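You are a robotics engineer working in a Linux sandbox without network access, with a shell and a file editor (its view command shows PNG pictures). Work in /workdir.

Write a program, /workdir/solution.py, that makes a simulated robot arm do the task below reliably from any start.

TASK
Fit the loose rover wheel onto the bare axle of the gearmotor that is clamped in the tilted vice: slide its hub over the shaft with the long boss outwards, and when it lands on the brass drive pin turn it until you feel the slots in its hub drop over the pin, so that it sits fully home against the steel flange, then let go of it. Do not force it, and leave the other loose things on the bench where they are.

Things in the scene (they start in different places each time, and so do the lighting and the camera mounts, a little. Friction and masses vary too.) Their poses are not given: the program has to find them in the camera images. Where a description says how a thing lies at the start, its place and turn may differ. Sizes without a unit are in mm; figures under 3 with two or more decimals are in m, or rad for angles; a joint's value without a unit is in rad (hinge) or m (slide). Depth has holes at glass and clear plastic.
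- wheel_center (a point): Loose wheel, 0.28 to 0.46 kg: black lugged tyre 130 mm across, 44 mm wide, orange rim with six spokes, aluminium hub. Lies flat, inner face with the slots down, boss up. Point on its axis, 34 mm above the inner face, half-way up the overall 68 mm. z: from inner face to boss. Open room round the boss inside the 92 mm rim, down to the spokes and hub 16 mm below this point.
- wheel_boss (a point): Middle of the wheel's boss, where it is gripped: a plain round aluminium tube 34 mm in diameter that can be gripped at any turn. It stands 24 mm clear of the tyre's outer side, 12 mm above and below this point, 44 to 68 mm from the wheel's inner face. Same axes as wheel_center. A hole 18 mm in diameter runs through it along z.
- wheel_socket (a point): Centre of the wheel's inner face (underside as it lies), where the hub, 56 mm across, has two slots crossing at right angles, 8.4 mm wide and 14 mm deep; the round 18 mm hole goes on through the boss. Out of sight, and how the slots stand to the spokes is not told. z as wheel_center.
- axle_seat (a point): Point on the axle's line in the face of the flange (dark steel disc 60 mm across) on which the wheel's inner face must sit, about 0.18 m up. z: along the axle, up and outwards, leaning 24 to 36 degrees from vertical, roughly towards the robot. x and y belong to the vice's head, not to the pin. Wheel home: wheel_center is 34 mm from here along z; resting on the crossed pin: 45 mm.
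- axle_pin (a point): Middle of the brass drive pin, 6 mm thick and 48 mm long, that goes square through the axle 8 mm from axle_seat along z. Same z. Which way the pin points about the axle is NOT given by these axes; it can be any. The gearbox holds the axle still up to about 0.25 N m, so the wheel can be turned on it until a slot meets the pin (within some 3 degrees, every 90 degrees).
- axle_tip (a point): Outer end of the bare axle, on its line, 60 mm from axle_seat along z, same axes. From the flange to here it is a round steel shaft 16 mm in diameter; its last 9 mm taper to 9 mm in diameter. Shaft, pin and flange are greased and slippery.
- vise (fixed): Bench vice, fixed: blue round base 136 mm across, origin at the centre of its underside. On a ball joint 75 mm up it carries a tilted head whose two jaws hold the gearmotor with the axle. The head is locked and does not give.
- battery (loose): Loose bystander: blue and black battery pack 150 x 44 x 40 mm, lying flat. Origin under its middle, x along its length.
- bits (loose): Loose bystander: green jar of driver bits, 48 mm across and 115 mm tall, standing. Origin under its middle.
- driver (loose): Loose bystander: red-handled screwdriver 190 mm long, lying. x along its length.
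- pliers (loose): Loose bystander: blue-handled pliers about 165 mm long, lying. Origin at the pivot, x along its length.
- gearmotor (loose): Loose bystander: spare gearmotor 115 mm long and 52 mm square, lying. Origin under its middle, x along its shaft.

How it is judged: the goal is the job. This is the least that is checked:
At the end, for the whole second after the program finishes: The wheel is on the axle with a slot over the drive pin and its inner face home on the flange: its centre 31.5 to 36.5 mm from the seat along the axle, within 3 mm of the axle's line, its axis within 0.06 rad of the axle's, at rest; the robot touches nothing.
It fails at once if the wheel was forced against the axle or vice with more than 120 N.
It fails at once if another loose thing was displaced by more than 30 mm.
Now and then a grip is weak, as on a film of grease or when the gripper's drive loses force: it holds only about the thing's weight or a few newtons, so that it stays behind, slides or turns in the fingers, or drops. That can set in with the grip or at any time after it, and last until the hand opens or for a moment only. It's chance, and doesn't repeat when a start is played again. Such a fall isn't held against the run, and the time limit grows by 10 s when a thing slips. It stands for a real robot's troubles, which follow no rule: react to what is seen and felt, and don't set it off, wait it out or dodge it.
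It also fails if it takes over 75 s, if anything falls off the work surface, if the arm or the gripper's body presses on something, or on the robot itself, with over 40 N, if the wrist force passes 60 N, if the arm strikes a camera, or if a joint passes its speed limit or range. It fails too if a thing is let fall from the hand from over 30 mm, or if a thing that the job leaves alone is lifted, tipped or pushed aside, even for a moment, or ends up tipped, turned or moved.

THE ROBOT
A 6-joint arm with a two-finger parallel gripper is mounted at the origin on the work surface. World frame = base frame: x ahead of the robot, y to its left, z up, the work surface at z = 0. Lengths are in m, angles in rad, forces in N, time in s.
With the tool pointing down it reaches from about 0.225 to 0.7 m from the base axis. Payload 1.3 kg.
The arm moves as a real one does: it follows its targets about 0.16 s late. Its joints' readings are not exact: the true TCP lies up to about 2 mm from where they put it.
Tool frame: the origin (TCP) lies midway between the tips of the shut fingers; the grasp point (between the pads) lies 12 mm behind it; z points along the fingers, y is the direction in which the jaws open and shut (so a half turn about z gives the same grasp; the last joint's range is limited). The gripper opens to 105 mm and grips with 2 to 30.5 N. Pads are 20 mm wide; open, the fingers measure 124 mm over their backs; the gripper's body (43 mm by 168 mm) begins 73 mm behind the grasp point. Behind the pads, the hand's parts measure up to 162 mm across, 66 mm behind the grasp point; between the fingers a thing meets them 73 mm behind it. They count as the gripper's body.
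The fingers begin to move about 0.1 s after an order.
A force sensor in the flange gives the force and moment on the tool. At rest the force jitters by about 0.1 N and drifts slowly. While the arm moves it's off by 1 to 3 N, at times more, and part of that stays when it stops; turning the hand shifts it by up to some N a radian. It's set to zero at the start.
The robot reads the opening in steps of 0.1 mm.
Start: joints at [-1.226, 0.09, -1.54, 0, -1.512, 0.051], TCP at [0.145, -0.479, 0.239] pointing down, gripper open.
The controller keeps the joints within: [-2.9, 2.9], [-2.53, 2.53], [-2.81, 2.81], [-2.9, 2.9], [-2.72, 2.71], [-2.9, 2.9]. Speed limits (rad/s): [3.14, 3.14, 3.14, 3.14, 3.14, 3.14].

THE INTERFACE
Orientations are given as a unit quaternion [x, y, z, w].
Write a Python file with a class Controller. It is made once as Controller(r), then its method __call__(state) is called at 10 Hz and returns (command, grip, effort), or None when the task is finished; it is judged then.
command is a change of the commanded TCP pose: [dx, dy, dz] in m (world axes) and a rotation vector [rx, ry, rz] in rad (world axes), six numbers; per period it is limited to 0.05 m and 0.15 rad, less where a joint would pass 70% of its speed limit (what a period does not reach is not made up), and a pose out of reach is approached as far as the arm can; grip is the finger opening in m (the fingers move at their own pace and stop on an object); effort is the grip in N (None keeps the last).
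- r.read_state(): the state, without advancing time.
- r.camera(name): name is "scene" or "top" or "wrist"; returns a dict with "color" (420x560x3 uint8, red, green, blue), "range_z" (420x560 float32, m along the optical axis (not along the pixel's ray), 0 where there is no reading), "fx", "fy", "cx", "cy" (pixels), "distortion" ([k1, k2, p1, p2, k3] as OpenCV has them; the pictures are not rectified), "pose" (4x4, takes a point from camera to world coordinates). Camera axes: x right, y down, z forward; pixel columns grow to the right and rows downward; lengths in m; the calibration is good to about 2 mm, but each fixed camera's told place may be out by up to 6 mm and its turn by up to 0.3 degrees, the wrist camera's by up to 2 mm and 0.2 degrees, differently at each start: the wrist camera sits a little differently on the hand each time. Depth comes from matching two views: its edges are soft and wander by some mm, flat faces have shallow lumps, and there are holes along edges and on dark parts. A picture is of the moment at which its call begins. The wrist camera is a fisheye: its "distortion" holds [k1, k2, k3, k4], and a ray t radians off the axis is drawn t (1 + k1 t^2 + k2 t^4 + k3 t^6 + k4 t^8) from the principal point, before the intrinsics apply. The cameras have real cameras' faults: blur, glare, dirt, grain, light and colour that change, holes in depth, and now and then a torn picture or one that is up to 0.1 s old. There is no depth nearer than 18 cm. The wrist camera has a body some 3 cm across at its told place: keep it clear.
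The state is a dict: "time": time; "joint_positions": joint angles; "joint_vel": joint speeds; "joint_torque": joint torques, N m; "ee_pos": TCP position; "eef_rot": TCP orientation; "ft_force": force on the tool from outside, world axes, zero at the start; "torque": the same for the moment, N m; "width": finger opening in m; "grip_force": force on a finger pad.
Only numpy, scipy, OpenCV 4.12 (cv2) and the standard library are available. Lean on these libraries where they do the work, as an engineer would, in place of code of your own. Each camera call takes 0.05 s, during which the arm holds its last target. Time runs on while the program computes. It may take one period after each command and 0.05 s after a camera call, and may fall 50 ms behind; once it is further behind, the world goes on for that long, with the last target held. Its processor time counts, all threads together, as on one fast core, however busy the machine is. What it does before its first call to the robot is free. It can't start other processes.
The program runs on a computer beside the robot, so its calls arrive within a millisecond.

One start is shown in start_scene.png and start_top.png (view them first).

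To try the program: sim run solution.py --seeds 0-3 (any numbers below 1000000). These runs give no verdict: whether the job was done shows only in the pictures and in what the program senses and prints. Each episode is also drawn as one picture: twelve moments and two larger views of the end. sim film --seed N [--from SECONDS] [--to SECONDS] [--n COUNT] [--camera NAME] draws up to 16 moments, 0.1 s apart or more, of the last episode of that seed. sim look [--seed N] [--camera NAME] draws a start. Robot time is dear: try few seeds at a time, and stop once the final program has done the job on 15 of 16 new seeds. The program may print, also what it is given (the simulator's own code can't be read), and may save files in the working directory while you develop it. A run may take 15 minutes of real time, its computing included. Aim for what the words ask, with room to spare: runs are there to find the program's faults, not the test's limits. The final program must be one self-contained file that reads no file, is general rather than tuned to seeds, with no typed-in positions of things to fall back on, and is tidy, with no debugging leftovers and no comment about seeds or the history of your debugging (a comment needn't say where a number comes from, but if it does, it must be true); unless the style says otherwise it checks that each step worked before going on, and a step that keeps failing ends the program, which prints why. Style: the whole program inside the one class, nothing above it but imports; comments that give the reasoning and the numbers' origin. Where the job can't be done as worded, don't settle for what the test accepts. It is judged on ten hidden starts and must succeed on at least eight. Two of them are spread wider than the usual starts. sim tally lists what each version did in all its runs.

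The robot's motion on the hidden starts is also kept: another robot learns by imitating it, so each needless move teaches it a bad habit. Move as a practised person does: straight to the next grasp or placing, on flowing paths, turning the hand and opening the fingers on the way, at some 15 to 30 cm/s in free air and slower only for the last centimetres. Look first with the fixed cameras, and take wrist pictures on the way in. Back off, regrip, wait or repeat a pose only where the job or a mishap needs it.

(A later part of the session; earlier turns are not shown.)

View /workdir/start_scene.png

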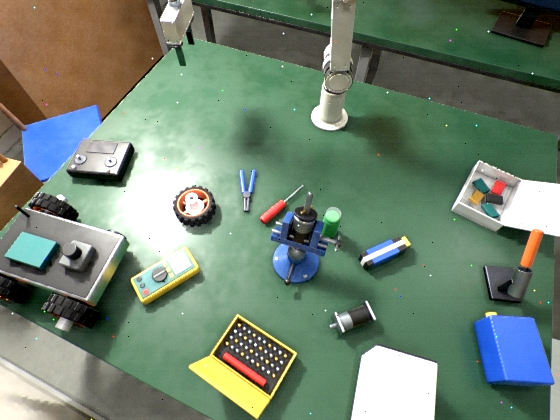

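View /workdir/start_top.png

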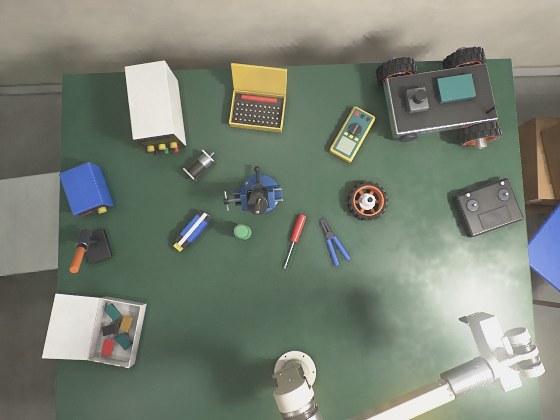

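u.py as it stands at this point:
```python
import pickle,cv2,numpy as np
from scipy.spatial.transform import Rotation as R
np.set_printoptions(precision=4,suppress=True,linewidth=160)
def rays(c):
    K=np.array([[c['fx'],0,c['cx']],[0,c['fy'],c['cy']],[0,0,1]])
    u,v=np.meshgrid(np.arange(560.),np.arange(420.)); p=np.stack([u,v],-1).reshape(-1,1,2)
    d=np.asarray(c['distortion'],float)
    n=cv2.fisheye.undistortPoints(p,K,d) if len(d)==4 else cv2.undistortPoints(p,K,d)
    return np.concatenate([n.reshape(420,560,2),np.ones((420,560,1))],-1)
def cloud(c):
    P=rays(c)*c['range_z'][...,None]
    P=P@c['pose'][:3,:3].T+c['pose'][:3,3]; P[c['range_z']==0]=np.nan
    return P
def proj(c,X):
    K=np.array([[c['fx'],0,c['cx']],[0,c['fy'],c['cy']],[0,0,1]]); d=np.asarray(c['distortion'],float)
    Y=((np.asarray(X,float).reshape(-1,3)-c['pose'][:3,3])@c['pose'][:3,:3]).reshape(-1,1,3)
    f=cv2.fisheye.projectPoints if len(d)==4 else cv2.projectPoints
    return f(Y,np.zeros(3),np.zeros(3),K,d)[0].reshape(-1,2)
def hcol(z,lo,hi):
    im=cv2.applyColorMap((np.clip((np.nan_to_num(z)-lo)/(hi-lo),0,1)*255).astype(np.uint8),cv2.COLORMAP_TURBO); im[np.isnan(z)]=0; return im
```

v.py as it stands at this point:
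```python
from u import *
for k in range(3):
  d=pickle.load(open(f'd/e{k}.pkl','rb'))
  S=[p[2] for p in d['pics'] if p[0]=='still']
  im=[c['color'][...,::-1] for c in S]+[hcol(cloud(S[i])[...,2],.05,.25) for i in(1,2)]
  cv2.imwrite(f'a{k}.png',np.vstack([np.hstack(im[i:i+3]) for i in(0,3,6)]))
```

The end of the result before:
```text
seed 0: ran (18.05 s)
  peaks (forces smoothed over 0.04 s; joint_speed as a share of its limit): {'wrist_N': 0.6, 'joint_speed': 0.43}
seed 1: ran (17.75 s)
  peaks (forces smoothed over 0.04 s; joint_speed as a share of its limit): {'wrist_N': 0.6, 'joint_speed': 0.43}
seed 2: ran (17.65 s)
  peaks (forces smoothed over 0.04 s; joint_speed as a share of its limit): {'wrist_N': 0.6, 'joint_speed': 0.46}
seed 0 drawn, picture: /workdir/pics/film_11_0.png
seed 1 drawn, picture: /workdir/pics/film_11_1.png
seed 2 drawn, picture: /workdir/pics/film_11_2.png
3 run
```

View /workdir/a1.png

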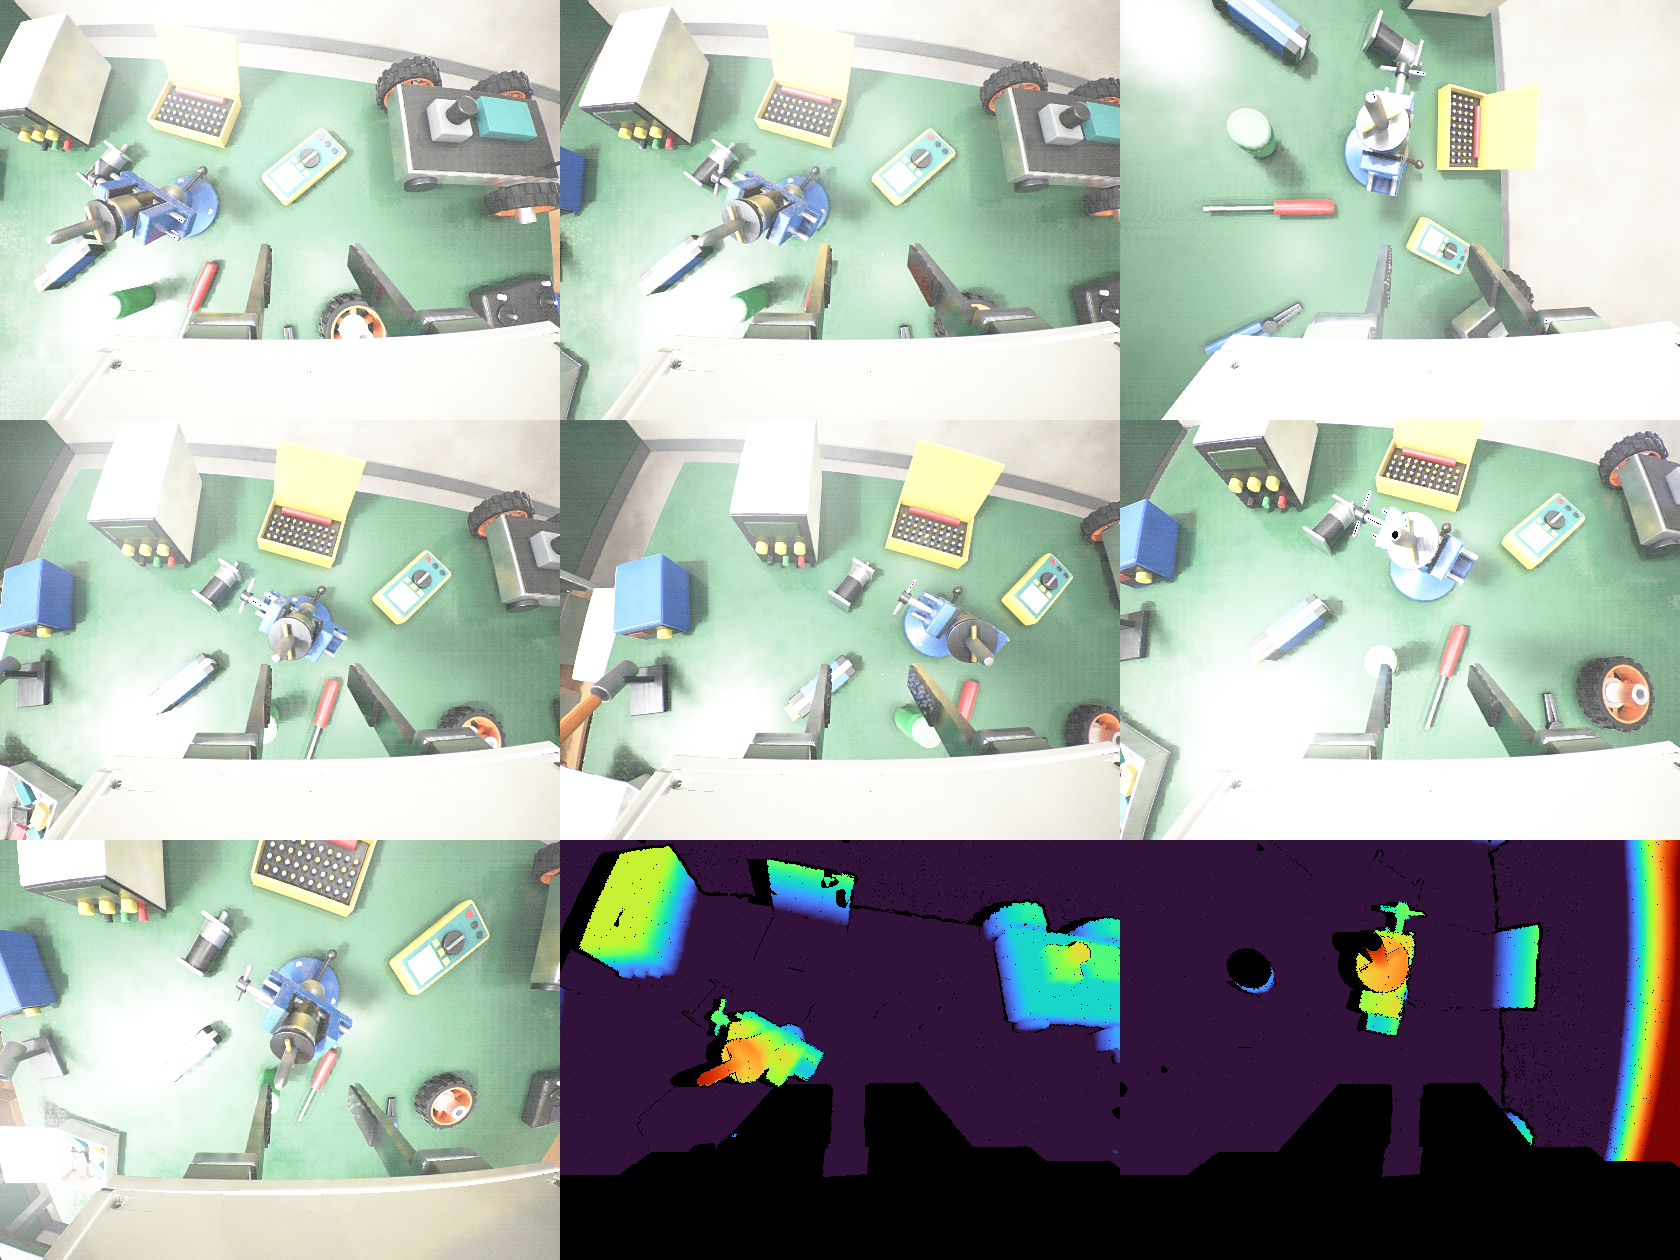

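```bash
cd /workdir; cat > v.py <<'E'
from u import *
d=pickle.load(open('d/e1.pkl','rb'))
p=d['log'][0][0]['ee_pos'].copy();Q=R.from_quat(d['log'][0][0]['eef_rot'])
for st,c in d['log'][:75]:
    print(f"{st['time']:.2f}",p,(st['ee_pos']-p)*1e3,(R.from_quat(st['eef_rot'])*Q.inv()).as_rotvec(),st['ft_force'].round(1),st['torque'].round(2),st['joint_positions'].round(2))
    p+=c[0][:3]; Q=R.from_rotvec(c[0][3:])*Q
for k,st,c in d['pics']:
    Rt=R.from_quat(st['eef_rot']).as_matrix(); print(k,Rt.T@(c['pose'][:3,3]-st['ee_pos']))
E
python3 v.py
```

```text
0.00 [ 0.1446 -0.4779  0.2372] [0. 0. 0.] [0. 0. 0.] [0. 0. 0.] [-0. -0.  0.] [-1.23  0.09 -1.54  0.   -1.51  0.05]
0.20 [ 0.1458 -0.4771  0.2373] [-1.2    -0.8393 -0.1207] [ 0.0008  0.0013 -0.0037] [-0.3 -0.1 -0.3] [ 0.01  0.   -0.01] [-1.23  0.09 -1.54  0.   -1.51  0.05]
0.30 [ 0.1493 -0.4746  0.2376] [-4.4073 -3.2064 -0.0478] [ 0.0024  0.0048 -0.0134] [-1.  -0.6  0.2] [-0.01  0.06 -0.02] [-1.23  0.09 -1.54  0.   -1.51  0.05]
0.40 [ 0.155  -0.4706  0.2382] [-7.2181 -6.0147  0.7048] [ 0.0022  0.0069 -0.0228] [-0.9 -0.3  0.6] [-0.02  0.01  0.01] [-1.22  0.08 -1.54  0.   -1.51  0.05]
0.50 [ 0.1626 -0.4653  0.2389] [-9.9381 -7.9777  0.5041] [ 0.004   0.0098 -0.0315] [-0.5 -0.3 -0.1] [-0.02  0.02  0.  ] [-1.21  0.07 -1.55  0.01 -1.5   0.04]
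0.60 [ 0.1721 -0.4586  0.2398] [-12.5096  -9.7384   0.1662] [ 0.006   0.0127 -0.0397] [-1.3 -0.6 -0.3] [-0.03  0.03 -0.02] [-1.2   0.06 -1.57  0.01 -1.5   0.03]
0.70 [ 0.1833 -0.4507  0.2408] [-14.9267 -11.4492  -0.0853] [ 0.0078  0.0153 -0.0475] [-2.  -0.2 -0.5] [0.02 0.07 0.02] [-1.18  0.05 -1.58  0.02 -1.49  0.02]
0.80 [ 0.1961 -0.4417  0.242 ] [-17.1919 -13.0798  -0.2922] [ 0.0094  0.0178 -0.0547] [-1.7  0.4 -1. ] [ 0.01  0.04 -0.01] [-1.16  0.03 -1.6   0.03 -1.48  0.01]
0.90 [ 0.2103 -0.4317  0.2434] [-19.2905 -14.607   -0.4771] [ 0.0109  0.02   -0.0614] [-1.7 -0.4 -0.8] [0.02 0.07 0.01] [-1.14  0.01 -1.62  0.04 -1.47 -0.  ]
1.00 [ 0.2258 -0.4208  0.2448] [-21.2106 -16.0113  -0.6589] [ 0.0123  0.0221 -0.0676] [-1.6  0.3 -1.5] [0.02 0.1  0.02] [-1.11 -0.02 -1.63  0.05 -1.46 -0.02]
1.10 [ 0.2423 -0.4092  0.2464] [-22.9434 -17.2759  -0.8079] [ 0.0135  0.0238 -0.0731] [-1.6  0.1 -1.1] [0.02 0.11 0.01] [-1.08 -0.04 -1.65  0.06 -1.45 -0.04]
1.20 [ 0.2598 -0.3968  0.248 ] [-24.4954 -18.4003  -0.941 ] [ 0.0146  0.0254 -0.078 ] [-0.6  1.3 -1.4] [ 0.03  0.13 -0.01] [-1.04 -0.06 -1.67  0.07 -1.44 -0.05]
1.30 [ 0.2782 -0.3839  0.2497] [-25.8403 -19.369   -1.0495] [ 0.0156  0.0267 -0.0822] [-4.  -0.1 -0.9] [ 0.02  0.17 -0.  ] [-1.01 -0.08 -1.69  0.08 -1.42 -0.07]
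1.40 [ 0.2972 -0.3705  0.2515] [-26.9732 -20.1802  -1.1333] [ 0.0164  0.0278 -0.0858] [-2.6  2.2 -1.4] [0.05 0.17 0.02] [-0.97 -0.1  -1.7   0.09 -1.4  -0.09]
1.50 [ 0.3167 -0.3568  0.2534] [-27.8908 -20.8323  -1.1891] [ 0.017   0.0286 -0.0886] [-2.5  1.7 -1. ] [0.06 0.19 0.02] [-0.92 -0.12 -1.72  0.1  -1.39 -0.11]
1.60 [ 0.3366 -0.3428  0.2552] [-28.5935 -21.3222  -1.2293] [ 0.0175  0.0292 -0.0907] [-2.9  1.4 -1. ] [ 0.04  0.22 -0.  ] [-0.88 -0.13 -1.73  0.11 -1.37 -0.13]
1.70 [ 0.3568 -0.3286  0.2571] [-29.0821 -21.6472  -1.2457] [ 0.0179  0.0295 -0.0921] [-3.7 -0.5 -1.2] [-0.    0.25  0.02] [-0.84 -0.14 -1.74  0.12 -1.35 -0.15]
1.80 [ 0.377  -0.3144  0.259 ] [-29.3568 -21.8082  -1.231 ] [ 0.0182  0.0296 -0.0928] [-4.6 -0.2 -1.7] [-0.01  0.26 -0.01] [-0.79 -0.15 -1.74  0.14 -1.33 -0.17]
1.90 [ 0.3971 -0.3002  0.2609] [-29.413  -21.7964  -1.1982] [ 0.0184  0.0295 -0.0928] [-3.2 -1.4 -1.3] [-0.02  0.27  0.01] [-0.75 -0.15 -1.74  0.15 -1.31 -0.2 ]
2.00 [ 0.417  -0.2862  0.2628] [-29.5032 -21.4102  -1.3815] [ 0.0187  0.0294 -0.0921] [-4.5 -0.9 -1.5] [0.01 0.33 0.03] [-0.71 -0.15 -1.74  0.16 -1.29 -0.22]
2.10 [ 0.4365 -0.2725  0.2646] [-30.1387 -20.2794  -1.4415] [ 0.0185  0.0288 -0.0907] [-5.1 -1.1 -0.7] [-0.03  0.36  0.  ] [-0.66 -0.15 -1.74  0.17 -1.27 -0.24]
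2.20 [ 0.4555 -0.2591  0.2664] [-30.0616 -19.4616  -0.8879] [ 0.0177  0.0271 -0.0886] [-6.9 -1.1 -1.7] [-0.02  0.38  0.02] [-0.62 -0.15 -1.74  0.18 -1.24 -0.27]
2.30 [ 0.4739 -0.2462  0.2681] [-29.3395 -18.8255  -0.5363] [ 0.0172  0.0257 -0.0859] [-5.2  0.2 -0.9] [-0.03  0.35  0.03] [-0.59 -0.14 -1.73  0.19 -1.22 -0.3 ]
2.40 [ 0.4914 -0.2339  0.2698] [-28.3589 -18.0412  -0.3405] [ 0.0167  0.0245 -0.0824] [-5.  -1.6 -3.2] [-0.05  0.38 -0.01] [-0.55 -0.12 -1.72  0.2  -1.2  -0.33]
2.50 [ 0.508  -0.2222  0.2713] [-27.1388 -17.0968  -0.146 ] [ 0.016   0.023  -0.0782] [-5.8 -2.  -2.7] [-0.07  0.4   0.01] [-0.52 -0.11 -1.7   0.2  -1.18 -0.36]
2.60 [ 0.5234 -0.2113  0.2728] [-25.664  -16.0016   0.0737] [ 0.0152  0.0213 -0.0734] [-6.  -3.3 -2.7] [-0.09  0.42  0.01] [-0.49 -0.09 -1.69  0.21 -1.17 -0.38]
2.70 [ 0.5376 -0.2013  0.2741] [-23.3344 -15.1585   0.2667] [ 0.0142  0.0194 -0.068 ] [-5.6 -1.3 -3.8] [-0.1   0.44  0.  ] [-0.46 -0.07 -1.67  0.22 -1.15 -0.41]
2.80 [ 0.5504 -0.1924  0.2753] [-20.6935 -14.2235   0.1152] [ 0.0133  0.0179 -0.062 ] [-4.4 -3.  -3.9] [-0.12  0.44 -0.  ] [-0.43 -0.05 -1.65  0.23 -1.13 -0.44]
2.90 [ 0.5616 -0.1845  0.2763] [-18.0678 -12.9673  -0.0944] [ 0.0122  0.0163 -0.0553] [-4.8 -3.6 -2.1] [-0.12  0.42  0.01] [-0.41 -0.03 -1.63  0.24 -1.12 -0.47]
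3.00 [ 0.5711 -0.1778  0.2772] [-15.4148 -11.4267  -0.1294] [ 0.0108  0.0141 -0.048 ] [-6.2 -4.9 -2.3] [-0.14  0.45  0.01] [-0.39 -0.01 -1.61  0.25 -1.11 -0.49]
3.10 [ 0.5788 -0.1724  0.278 ] [-12.6629  -9.6524   0.0015] [ 0.0092  0.0114 -0.0399] [-4.9 -2.  -2.1] [-0.14  0.44  0.01] [-0.38  0.01 -1.6   0.25 -1.1  -0.51]
3.20 [ 0.5844 -0.1684  0.2785] [-9.767  -7.6829  0.2252] [ 0.0073  0.0084 -0.0311] [-6.4 -3.8 -2.8] [-0.13  0.46  0.02] [-0.37  0.02 -1.58  0.26 -1.09 -0.53]
3.30 [ 0.5879 -0.1659  0.2788] [-6.6921 -5.5327  0.4987] [ 0.0053  0.0051 -0.0216] [-5.9 -3.6 -3.6] [-0.16  0.48 -0.01] [-0.36  0.03 -1.57  0.26 -1.09 -0.55]
3.40 [ 0.5891 -0.1651  0.2789] [-3.4223 -3.2248  0.7997] [ 0.003   0.0016 -0.0115] [-6.6 -3.5 -2.3] [-0.14  0.47  0.  ] [-0.35  0.04 -1.56  0.27 -1.09 -0.56]
3.50 [ 0.5891 -0.1651  0.2789] [-1.0703 -1.5637  1.0308] [ 0.0014 -0.001  -0.0041] [-6.1 -2.5 -2.8] [-0.15  0.47  0.02] [-0.35  0.05 -1.56  0.27 -1.08 -0.56]
3.60 [ 0.5891 -0.1651  0.2789] [-0.2328 -0.9818  1.1557] [ 0.0007 -0.0021 -0.0013] [-6.6 -3.2 -3.4] [-0.17  0.48 -0.01] [-0.35  0.05 -1.56  0.27 -1.08 -0.56]
3.70 [ 0.5891 -0.1651  0.2789] [ 0.0109 -0.8299  1.262 ] [ 0.0005 -0.0025 -0.0005] [-6.2 -3.4 -3.3] [-0.18  0.49  0.02] [-0.35  0.05 -1.56  0.27 -1.08 -0.56]
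3.80 [ 0.5891 -0.1651  0.2789] [ 0.0889 -0.7799  1.309 ] [ 0.0004 -0.0027 -0.0003] [-6.1 -3.6 -3.4] [-0.18  0.47  0.  ] [-0.35  0.05 -1.56  0.27 -1.08 -0.56]
3.95 [ 0.5882 -0.1591  0.2789] [ 1.3015 -6.2231  1.3814] [ 0.0002 -0.0032  0.0007] [-6.5 -3.6 -3.2] [-0.18  0.5   0.01] [-0.34  0.05 -1.56  0.27 -1.08 -0.56]
4.10 [ 0.5859 -0.1435  0.2789] [  4.3102 -16.6585   0.6849] [ 0.0011 -0.0023 -0.0002] [-5.5 -4.9 -2.9] [-0.21  0.44 -0.02] [-0.33  0.04 -1.56  0.27 -1.08 -0.55]
4.20 [ 0.5827 -0.1223  0.2789] [  5.3902 -27.1851   0.057 ] [ 0.0013 -0.0008 -0.0013] [-4.9 -4.9 -1.7] [-0.2   0.44 -0.01] [-0.31  0.03 -1.58  0.26 -1.07 -0.53]
4.35 [ 0.5793 -0.0991  0.2789] [  5.1273 -27.2373   0.7455] [ 0.0009 -0.0016  0.0004] [-5.6 -5.3 -4.1] [-0.22  0.47 -0.02] [-0.27 -0.01 -1.62  0.23 -1.06 -0.48]
4.45 [ 0.5761 -0.0779  0.2789] [  5.6723 -30.8629   0.8737] [ 0.0008 -0.0016 -0.0002] [-5.  -3.3 -3.9] [-0.22  0.48 -0.  ] [-0.23 -0.03 -1.64  0.22 -1.05 -0.44]
4.60 [ 0.5738 -0.0623  0.2789] [  4.0514 -20.5401   1.1255] [ 0.0009 -0.0021  0.0019] [-5.2 -3.  -2.7] [-0.16  0.46  0.01] [-0.18 -0.06 -1.67  0.19 -1.04 -0.38]
4.70 [ 0.5729 -0.0563  0.2789] [  2.9518 -13.5464   1.1723] [ 0.0009 -0.0022  0.0019] [-6.2 -4.  -2. ] [-0.13  0.46  0.03] [-0.15 -0.08 -1.69  0.17 -1.04 -0.35]
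4.80 [ 0.5729 -0.0563  0.2789] [ 1.4106 -4.7324  1.2456] [ 0.0008 -0.0025  0.0023] [-6.3 -3.2 -3.4] [-0.11  0.48  0.04] [-0.13 -0.09 -1.7   0.16 -1.03 -0.33]
4.90 [ 0.5729 -0.0563  0.2789] [ 0.7238 -1.57    1.3523] [ 0.0006 -0.0028  0.0015] [-5.7 -3.4 -3. ] [-0.17  0.48  0.03] [-0.12 -0.09 -1.7   0.16 -1.03 -0.32]
5.00 [ 0.5729 -0.0563  0.2789] [ 0.4721 -1.0147  1.3348] [ 0.0005 -0.0028  0.0004] [-6.1 -3.5 -3.1] [-0.18  0.48  0.01] [-0.12 -0.09 -1.7   0.16 -1.03 -0.32]
5.10 [ 0.5729 -0.0563  0.2789] [ 0.3453 -1.005   1.2769] [ 0.0004 -0.0027 -0.0003] [-6.1 -3.7 -3.2] [-0.18  0.45  0.02] [-0.12 -0.09 -1.7   0.16 -1.03 -0.32]
5.25 [ 0.5729 -0.0561  0.2789] [ 0.2751 -1.0881  1.2625] [ 0.0027 -0.0023 -0.0046] [-6.4 -4.4 -2.9] [-0.19  0.46  0.01] [-0.12 -0.09 -1.7   0.16 -1.03 -0.32]
5.35 [ 0.5728 -0.0557  0.2789] [ 0.2961 -1.3167  1.2769] [ 0.0082 -0.0015 -0.0141] [-5.9 -3.2 -2.3] [-0.17  0.47  0.01] [-0.12 -0.09 -1.7   0.16 -1.03 -0.32]
5.45 [ 0.5727 -0.055   0.2789] [ 0.3346 -1.6034  1.2791] [ 0.0138 -0.0007 -0.0237] [-6.  -4.1 -2.4] [-0.17  0.47  0.  ] [-0.12 -0.09 -1.71  0.16 -1.03 -0.33]
5.55 [ 0.5726 -0.0541  0.2789] [ 0.3814 -1.9017  1.2882] [ 0.0194  0.0002 -0.0334] [-5.7 -3.5 -2. ] [-0.17  0.45  0.01] [-0.12 -0.1  -1.71  0.15 -1.03 -0.35]
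5.65 [ 0.5724 -0.053   0.2789] [ 0.4265 -2.1851  1.2868] [ 0.0248  0.001  -0.0426] [-6.6 -4.  -2.4] [-0.19  0.48 -0.  ] [-0.12 -0.1  -1.71  0.15 -1.03 -0.37]
5.75 [ 0.5722 -0.0516  0.2789] [ 0.4704 -2.4656  1.293 ] [ 0.0298  0.0017 -0.0513] [-5.5 -4.3 -2.4] [-0.17  0.45  0.  ] [-0.12 -0.1  -1.71  0.15 -1.03 -0.4 ]
5.85 [ 0.572  -0.0501  0.2789] [ 0.512  -2.7319  1.2967] [ 0.0344  0.0024 -0.0591] [-5.5 -4.3 -3.3] [-0.18  0.47  0.01] [-0.11 -0.1  -1.71  0.15 -1.03 -0.44]
5.95 [ 0.5718 -0.0484  0.2789] [ 0.5467 -2.9756  1.289 ] [ 0.0385  0.0031 -0.0661] [-4.8 -4.8 -2.8] [-0.22  0.46 -0.  ] [-0.11 -0.1  -1.71  0.15 -1.03 -0.48]
6.05 [ 0.5715 -0.0467  0.2789] [ 0.5799 -3.1861  1.2938] [ 0.0421  0.0036 -0.0721] [-6.2 -4.9 -2.8] [-0.21  0.48  0.01] [-0.11 -0.1  -1.71  0.15 -1.03 -0.53]
6.15 [ 0.5712 -0.0448  0.2789] [ 0.6064 -3.3647  1.2938] [ 0.0451  0.0041 -0.0772] [-5.8 -4.8 -2.4] [-0.22  0.46 -0.01] [-0.1  -0.1  -1.71  0.15 -1.03 -0.58]
6.25 [ 0.5709 -0.0428  0.2789] [ 0.6277 -3.5099  1.293 ] [ 0.0477  0.0046 -0.0814] [-6.8 -5.5 -2.9] [-0.24  0.47 -0.01] [-0.1  -0.1  -1.71  0.14 -1.03 -0.64]
6.35 [ 0.5706 -0.0407  0.2789] [ 0.6464 -3.6238  1.296 ] [ 0.0497  0.0049 -0.0846] [-6.1 -6.1 -2.3] [-0.25  0.47 -0.02] [-0.09 -0.11 -1.72  0.14 -1.03 -0.7 ]
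6.45 [ 0.5703 -0.0386  0.2789] [ 0.6581 -3.7066  1.2949] [ 0.0512  0.0053 -0.087 ] [-6.1 -5.8 -3.3] [-0.27  0.46 -0.01] [-0.09 -0.11 -1.72  0.14 -1.03 -0.76]
6.55 [ 0.57   -0.0365  0.2789] [ 0.6637 -3.7538  1.2941] [ 0.0522  0.0055 -0.0884] [-7.2 -7.4 -3.4] [-0.27  0.49 -0.01] [-0.08 -0.11 -1.72  0.14 -1.02 -0.82]
6.65 [ 0.5697 -0.0344  0.2789] [ 0.6677 -3.7734  1.3004] [ 0.0526  0.0057 -0.0889] [-4.9 -7.4 -3.4] [-0.3   0.45 -0.04] [-0.08 -0.11 -1.72  0.13 -1.02 -0.88]
6.75 [ 0.5694 -0.0323  0.2789] [ 0.6633 -3.7541  1.2992] [ 0.0525  0.0058 -0.0885] [-5.8 -7.5 -2.6] [-0.29  0.48 -0.03] [-0.08 -0.11 -1.72  0.13 -1.02 -0.95]
6.85 [ 0.569  -0.0302  0.2789] [ 0.6563 -3.7062  1.3016] [ 0.0519  0.0058 -0.0872] [-4.4 -7.7 -2.3] [-0.3   0.47 -0.01] [-0.07 -0.11 -1.73  0.13 -1.02 -1.01]
6.95 [ 0.5688 -0.0283  0.2789] [ 0.6452 -3.6263  1.3064] [ 0.0508  0.0058 -0.0849] [-6.1 -8.5 -2.2] [-0.35  0.47 -0.06] [-0.07 -0.12 -1.73  0.13 -1.02 -1.07]
7.05 [ 0.5685 -0.0264  0.2789] [ 0.626  -3.5142  1.3027] [ 0.0491  0.0057 -0.0818] [-5.4 -9.1 -2. ] [-0.34  0.46 -0.05] [-0.06 -0.12 -1.73  0.12 -1.02 -1.13]
7.15 [ 0.5682 -0.0246  0.2789] [ 0.6052 -3.3641  1.3097] [ 0.0469  0.0055 -0.0777] [-4.8 -8.7 -1.6] [-0.35  0.44 -0.04] [-0.06 -0.12 -1.73  0.12 -1.02 -1.19]
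7.25 [ 0.568  -0.0229  0.2789] [ 0.5788 -3.1859  1.3163] [ 0.0441  0.0052 -0.0727] [-5.  -9.3 -4.1] [-0.38  0.43 -0.05] [-0.05 -0.12 -1.73  0.12 -1.02 -1.25]
7.35 [ 0.5677 -0.0214  0.2789] [ 0.5465 -2.9717  1.3132] [ 0.0408  0.0048 -0.0668] [-3.9 -9.3 -1.8] [-0.39  0.41 -0.08] [-0.05 -0.12 -1.73  0.12 -1.02 -1.3 ]
7.45 [ 0.5675 -0.0201  0.2789] [ 0.5078 -2.7271  1.3128] [ 0.037   0.0044 -0.0599] [-4.2 -9.4 -3. ] [-0.41  0.4  -0.07] [-0.05 -0.12 -1.73  0.12 -1.02 -1.35]
7.55 [ 0.5674 -0.0189  0.2789] [ 0.4684 -2.4509  1.3155] [ 0.0327  0.0038 -0.0522] [-3.8 -8.9 -2.5] [-0.34  0.4  -0.04] [-0.04 -0.12 -1.73  0.11 -1.02 -1.39]
7.65 [ 0.5672 -0.018   0.2789] [ 0.4195 -2.1439  1.3174] [ 0.0278  0.0032 -0.0436] [ -4.3 -10.2  -2.4] [-0.39  0.39 -0.06] [-0.04 -0.12 -1.74  0.11 -1.02 -1.43]
7.75 [ 0.5671 -0.0173  0.2789] [ 0.3702 -1.8029  1.3255] [ 0.0224  0.0025 -0.0339] [-4.2 -9.7 -2.4] [-0.39  0.38 -0.06] [-0.04 -0.13 -1.74  0.11 -1.02 -1.46]
still [ 0.0819 -0.0209 -0.1441]
mov [ 0.0819 -0.0209 -0.1441]
mov [ 0.0819 -0.0209 -0.1441]
mov [ 0.0819 -0.0209 -0.1441]
still [ 0.0819 -0.0209 -0.1441]
still [ 0.0819 -0.0209 -0.1441]
still [ 0.0819 -0.0209 -0.1441]
mov [ 0.0819 -0.0209 -0.1441]
mov [ 0.0819 -0.0209 -0.1441]
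mov [ 0.0819 -0.0209 -0.1441]
mov [ 0.0819 -0.0209 -0.1441]
mov [ 0.0819 -0.0209 -0.1441]
still [ 0.0819 -0.0209 -0.1441]
still [ 0.0819 -0.0209 -0.1441]
still [ 0.0819 -0.0209 -0.1441]
```

```bash
cd /workdir; cat > v.py <<'E'
from u import *
from scipy.optimize import least_squares
def frame(p):
    return R.from_euler('ZY',[p[3],p[4]]).as_matrix()
def sdf(L):
    r=np.hypot(L[:,0],L[:,1]); z=L[:,2]
    def cyl(rad,a,b):
        dr=r-rad; dz=np.maximum(a-z,z-b); return np.hypot(np.maximum(dr,0),np.maximum(dz,0))+np.minimum(np.maximum(dr,dz),0)
    return np.minimum(cyl(.03,-.008,0),cyl(.008,-.01,.057))
out=[];res={}
for k in range(3):
  d=pickle.load(open(f'd/e{k}.pkl','rb'))
  S=[p[2] for p in d['pics'] if p[0]=='still']
  C=[cloud(c).reshape(-1,3) for c in S]
  A=np.vstack(C); m=(A[:,2]>.15)&(A[:,0]>.3)&(A[:,0]<.7)&(abs(A[:,1])<.2); A=A[m]
  tip=A[A[:,2]>np.percentile(A[:,2],99.5)].mean(0)
  best=None
  for az in np.pi+np.array([-.4,0,.4]):
    p=np.r_[0,0,0,az,.52]; p[:3]=tip-frame(p)[:,2]*.055
    for it in range(3):
      L=(A-p[:3])@frame(p); B=A[(L[:,2]>-.008)&(np.hypot(L[:,0],L[:,1])<.036)][::3]
      s=least_squares(lambda p:sdf((B-p[:3])@frame(p)),p,loss='cauchy',f_scale=.001,x_scale=[1,1,1,20,20]); p=s.x
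    if best is None or s.cost/len(B)<best[0]: best=(s.cost/len(B),p)
  p=best[1]; print(k,p[:3],np.degrees(p[3:])); res[k]=p
  for c in C:
      c=c[np.isfinite(c[:,0])];L=(c-p[:3])@frame(p); B=c[(L[:,2]>-.008)&(np.hypot(L[:,0],L[:,1])<.036)]
      q=least_squares(lambda p:sdf((B-p[:3])@frame(p)),p,loss='cauchy',f_scale=.001,x_scale=[1,1,1,20,20]).x
      print('   ',len(B),(q-p)[:3]*1e3,np.degrees(q-p)[3:]*[.5,1])
  A=np.vstack(C); A=A[A[:,2]>.004]; L=(A-p[:3])@frame(p); L=L[(np.abs(L[:,:2])<.13).all(1)]
  row=[]
  for a,b,o in((0,2,.07),(1,2,.07),(0,1,0)):
    LL=L if b==2 else L[L[:,2]>-.07]
    H=np.histogram2d(-(LL[:,b]+o),LL[:,a],bins=560,range=[[-.14,.14]]*2)[0]
    im=cv2.cvtColor((255*np.clip(H/4,0,1)**.5).astype(np.uint8),cv2.COLOR_GRAY2BGR)
    im[::40,:,2]=130; im[:,::40,2]=130; im[:,280,1]=150; im[280-int(o*2000),:,1]=150
    row.append(im)
  out.append(np.hstack(row))
cv2.imwrite('a.png',np.vstack(out)); pickle.dump(res,open('d/res.pkl','wb'))
for k in range(3):
  d=pickle.load(open(f'd/e{k}.pkl','rb'))
  Rs=np.array([R.from_quat(s['eef_rot']).as_matrix() for s,c in d['log']])
  for key in('ft_force','torque'):
    F=np.array([s[key] for s,c in d['log']])
    A=np.concatenate([Rs,np.tile(np.eye(3),(len(Rs),1,1))],2).reshape(-1,6)
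    x=np.linalg.lstsq(A,F.ravel(),rcond=None)[0]; print(key,x,(A@x-F.ravel()).std(),F.std(0))
E
python3 v.py
```

View /workdir/a.png

```text
0 [ 0.6209 -0.0348  0.1891] [164.4319  31.3815]
    944 [0.7948 1.8393 0.8298] [-0.2412  0.2872]
    826 [0.8314 1.1783 0.8784] [-0.5091  0.0373]
    589 [ 4.72   -1.5952  3.6437] [-0.5929  0.2965]
    507 [ 0.1603 -0.4923  0.6102] [-0.4592  1.7727]
    800 [-0.9348 -3.0762  0.7417] [-1.3321 -0.4913]
    414 [ 1.0494 -0.3528  1.4978] [ 0.5446 -1.1944]
    1294 [-1.2677 -1.2316  1.1008] [-1.5042 -0.0037]
1 [0.5839 0.0981 0.1884] [159.3874  33.7982]
    1167 [0.0879 0.9845 0.4395] [-0.322   0.3125]
    1018 [0.01   0.6249 0.5245] [-0.1153  0.1677]
    627 [ 3.6199 -0.4617  2.908 ] [-0.6266  0.6406]
    541 [-0.7184 -0.6703  0.4412] [-0.1864  0.7302]
    563 [ 0.0641 -0.3981  0.4213] [1.1004 1.2985]
    558 [ 0.4696 -0.1419  0.9135] [-1.2521 -0.1168]
    1178 [-0.5413 -0.4754  0.839 ] [-0.4192 -0.2404]
2 [ 0.6003 -0.0056  0.1949] [197.9436  28.8775]
    833 [0.29   2.0834 1.169 ] [-0.1291 -0.0504]
    566 [-0.536   0.5622  0.7527] [-1.0871  0.1366]
    737 [ 2.9108 -2.0454  1.679 ] [0.4961 0.203 ]
    467 [-0.1321  0.1167  0.3985] [0.4574 1.1168]
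    817 [ 0.5836 -1.1892  0.614 ] [0.0092 1.1969]
    644 [ 0.955  -0.0546  0.8582] [ 0.4813 -1.0077]
    1174 [-0.5012  0.8666  0.8559] [ 1.0764 -0.2241]
ft_force [ 0.8271 -1.0436  0.0945 -1.3728  0.0925 -0.0101] 0.6850678781417125 [0.8413 0.8461 0.7313]
torque [ 0.0618 -0.0284 -0.0105 -0.0366  0.1736 -0.0398] 0.04107354887887581 [0.0174 0.0781 0.0127]
ft_force [-5.199  -2.4105  0.5912 -1.3746 -5.3637  0.2739] 0.6491271090166691 [1.5434 3.0171 0.9934]
torque [ 0.1539 -0.2098 -0.023  -0.249   0.2025 -0.0594] 0.04120337764395774 [0.1179 0.1205 0.0323]
ft_force [ 3.483  -1.3934 -1.6011 -2.5204  3.2722 -1.6952] 0.708902037356122 [1.4578 1.7718 1.0316]
torque [ 0.0801  0.0059 -0.0805 -0.0405  0.1892 -0.0215] 0.041967980705349246 [0.0233 0.0743 0.0357]
```

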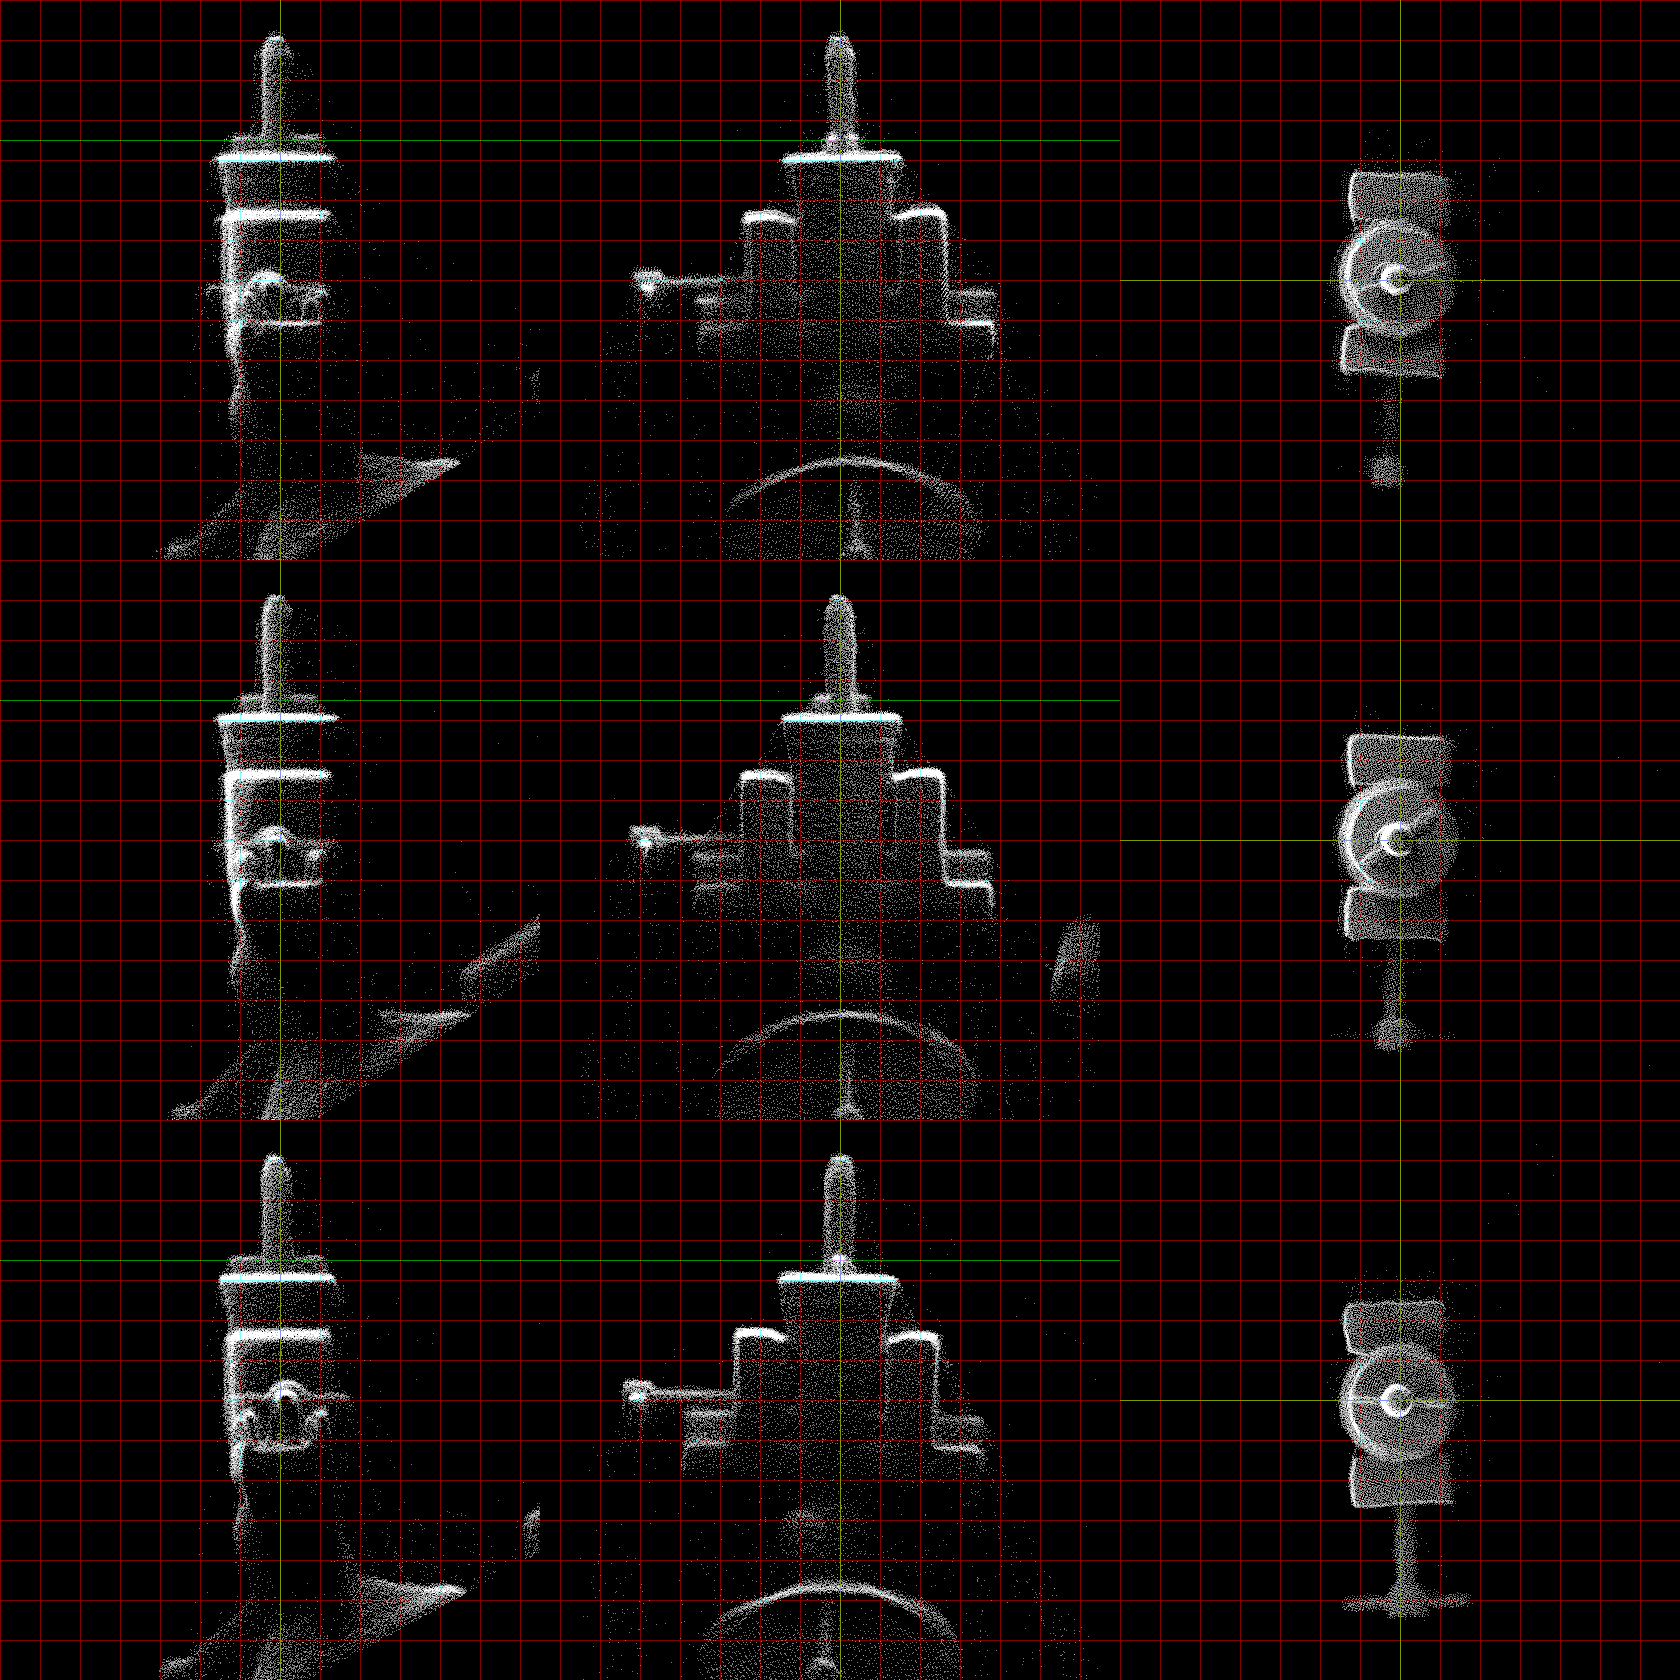

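```bash
cd /workdir; cat > v.py <<'E'
from u import *
from scipy.optimize import least_squares
def frame(p): return R.from_euler('ZYZ',p[3:6]).as_matrix()
def sdf(L,g):
    r=np.hypot(L[:,0],L[:,1]); z=L[:,2]
    def sol(*d):
        d=np.array(d); return np.sqrt((np.maximum(d,0)**2).sum(0))+np.minimum(d.max(0),0)
    return np.min([sol(r-g[6],z,-z-g[5]),sol(r-g[0],z,-z-.2),sol(r-g[7]+np.maximum(z-.051,0)*.39,z-.06,-z-.01),sol(abs(L[:,0])-g[1],abs(L[:,1])-g[2],g[3]-abs(L[:,1]),z+g[4])],0)
g0=np.array([.025,.025,.051,.023,.028,.006,.03,.008])
res=pickle.load(open('d/res.pkl','rb'));out=[]
def sel(A,p):
    L=(A-p[:3])@frame(p); return A[(L[:,2]>-.055)&(abs(L[:,0])<.04)&(abs(L[:,1])<.06)&(L[:,2]<.07)]
for k in range(3):
  d=pickle.load(open(f'd/e{k}.pkl','rb'))
  C=[cloud(p[2]).reshape(-1,3) for p in d['pics']]
  p=np.r_[res[k],0]; p[:3]-=frame(p)[:,2]*.009
  A=np.vstack([c for c,q in zip(C,d['pics']) if q[0]=='still']); x=np.r_[p,g0]
  for it in range(2):
      B=sel(A,x)[::2]
      x=least_squares(lambda p:sdf((B-p[:3])@frame(p),p[6:]),x,loss='cauchy',f_scale=.001,x_scale=[1,1,1,20,20,20]+[1]*8).x
  p=x[:6]; print(k,p[:3],np.degrees(p[3:]),x[6:]*1e3,'ball',[(p[:3]-frame(p)[:,2]*t) for t in (.12,)])
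  for c,pp in zip(C,d['pics']):
      q=p
      for fs in(.004,.001):
        B=sel(c,q)
        q=least_squares(lambda p:sdf((B-p[:3])@frame(p),x[6:]),q,loss='cauchy',f_scale=fs,x_scale=[1,1,1,20,20,20]).x
      print('   ',pp[0],len(B),((q[:3]+frame(q)[:,2]*.06-p[:3])@frame(p)*1e3-[0,0,60]).round(1),np.degrees(frame(q)[:,2]@frame(p))[:2].round(2),np.mean(abs(sdf((B-q[:3])@frame(q),x[6:]))<.0015).round(2),np.abs(pp[1]['joint_vel']).max().round(2))
  L=(sel(A,p)-p[:3])@frame(p); row=[]
  for a,b,LL in((0,2,L[abs(L[:,1])<.006]),(1,2,L[abs(L[:,0])<.006]),(0,1,L[L[:,2]<-.033])):
    H=np.histogram2d(-LL[:,b],LL[:,a],bins=560,range=[[-.07,.07]]*2)[0]
    im=cv2.cvtColor((255*np.clip(H,0,1)).astype(np.uint8),cv2.COLOR_GRAY2BGR)
    im[::40,:,2]=130; im[:,::40,2]=130; im[:,280,1]=150; im[280,:,1]=150
    row.append(im)
  out.append(np.hstack(row))
cv2.imwrite('a.png',np.vstack(out[:2]))
E
python3 v.py
```

View /workdir/a.png

```text
0 [ 0.626  -0.0377  0.1822] [161.3262  31.0961  -0.0359] [25.1272 25.2914 49.4421 27.0829 28.5017 11.3837 29.0193  6.9734] ball [array([ 0.6848, -0.0575,  0.0795])]
    still 3518 [-0.2 -1.4 -0.1] [ 0.05 -0.42] 0.83 0.0
    mov 3505 [-0.3 -1.5 -0.1] [-0.08 -0.46] 0.83 0.03
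    mov 3545 [-0.2 -1.6 -0. ] [ 0.03 -0.5 ] 0.84 0.3
    mov 3449 [-0.2 -1.2 -0.1] [-0.15 -0.47] 0.83 0.43
    still 3236 [-0.3 -0.5 -0.1] [-0.1 -0.2] 0.87 0.01
    still 3050 [-5.   0.5 -0.2] [-0.25  0.24] 0.83 0.0
    still 2523 [-0.2 -0.3 -0. ] [-0.4  -0.17] 0.87 0.0
    mov 2525 [-0.2 -0.1 -0.1] [-0.35 -0.01] 0.87 0.05
    mov 2469 [ 0.  -0.3 -0.1] [-0.29 -0.18] 0.88 0.31
    mov 2543 [ 0.1 -0.4 -0.1] [ 0.04 -0.25] 0.86 0.5
    mov 2798 [-0.2 -0.2 -0.1] [-0.39 -0.19] 0.86 0.5
    mov 2916 [ 0.6  0.4 -0. ] [0.01 0.02] 0.85 0.34
    still 2939 [0.2 0.4 0.2] [-0.15 -0.29] 0.84 0.0
    still 3056 [ 0.5  0.4 -0.3] [ 0.16 -0.01] 0.86 0.01
    still 3426 [0.  0.3 2.2] [-0.04 -0.14] 0.88 0.02
1 [0.5887 0.0957 0.1814] [157.9419  33.4165   0.0331] [25.5919 25.5095 50.1262 26.5674 28.3792 11.6405 29.4128  7.5405] ball [array([0.6499, 0.0709, 0.0813])]
    still 3751 [ 0.2 -0.5  0.9] [-0.13 -0.19] 0.84 0.0
    mov 3768 [ 0.1 -0.4  0.9] [-0.16 -0.14] 0.85 0.04
    mov 3806 [ 0.1 -0.4  0.9] [-0.19 -0.24] 0.86 0.32
    mov 3755 [ 0.3 -0.1  0.7] [-0.01 -0.11] 0.87 0.45
    still 3539 [-0.  -0.2  0.4] [-0.19 -0.11] 0.87 0.0
    still 3260 [-3.9 -0.8 -0.3] [-0.27  0.01] 0.86 0.0
    still 2665 [ 0.1  0.3 -0.2] [-0.22  0.  ] 0.88 0.0
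    mov 2686 [ 0.4  0.2 -0.2] [0.05 0.1 ] 0.87 0.05
    mov 2627 [ 0.  -0.  -0.3] [-0.33  0.05] 0.88 0.34
    mov 2571 [ 0.3  0.2 -0.4] [ 0.04 -0.  ] 0.87 0.54
    mov 2669 [-0.2  0.2 -0.5] [-0.31 -0.02] 0.87 0.54
    mov 2721 [ 0.5  0.  -0.7] [-0.09  0.02] 0.86 0.36
    still 2796 [ 0.4  0.2 -0.8] [0.07 0.04] 0.87 0.01
    still 3062 [ 0.1  0.3 -0.5] [-0.21  0.14] 0.86 0.0
    still 3492 [-0.4  0.2  1.4] [0.   0.03] 0.9 0.02
2 [ 0.6046 -0.0033  0.1873] [200.2212  28.0038   0.2955] [25.4015 25.1976 50.0144 27.0569 28.3092 12.2571 29.0566  7.2928] ball [array([0.6575, 0.0162, 0.0814])]
    still 2923 [-0.5 -0.3  0. ] [-0.18  0.09] 0.84 0.0
    mov 2874 [-0.6 -0.1  0. ] [-0.11  0.1 ] 0.83 0.04
    mov 2881 [-0.6 -0.2 -0. ] [0.04 0.19] 0.85 0.31
    mov 2754 [-0.6 -0.4 -0.2] [-0.16  0.1 ] 0.86 0.45
    still 2496 [ 0.2  0.1 -0.2] [0.18 0.19] 0.85 0.0
    still 3074 [-1.9  2.2  0.2] [-0.32  0.03] 0.83 0.0
    still 2439 [ 0.2 -0.2 -0.3] [-0.02 -0.02] 0.87 0.0
    mov 2434 [ 0.1 -0.2 -0.3] [-0.22  0.15] 0.88 0.05
    mov 2537 [-0.5 -0.3 -0.3] [-0.46 -0.02] 0.86 0.34
    mov 2778 [ 0.1  0.2 -0.4] [-0.21  0.34] 0.86 0.54
    mov 3018 [-0.1  0.3 -0.4] [-0.1   0.48] 0.84 0.54
    mov 3285 [ 0.3  0.1 -0.2] [0.12 0.13] 0.86 0.36
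    still 3437 [ 0.5  0.6 -0.2] [0.04 0.25] 0.84 0.01
    still 3137 [ 0.1 -0.1 -0.6] [0.09 0.17] 0.83 0.01
    still 3474 [-0.2 -0.2  1.6] [0.   0.11] 0.91 0.02
```

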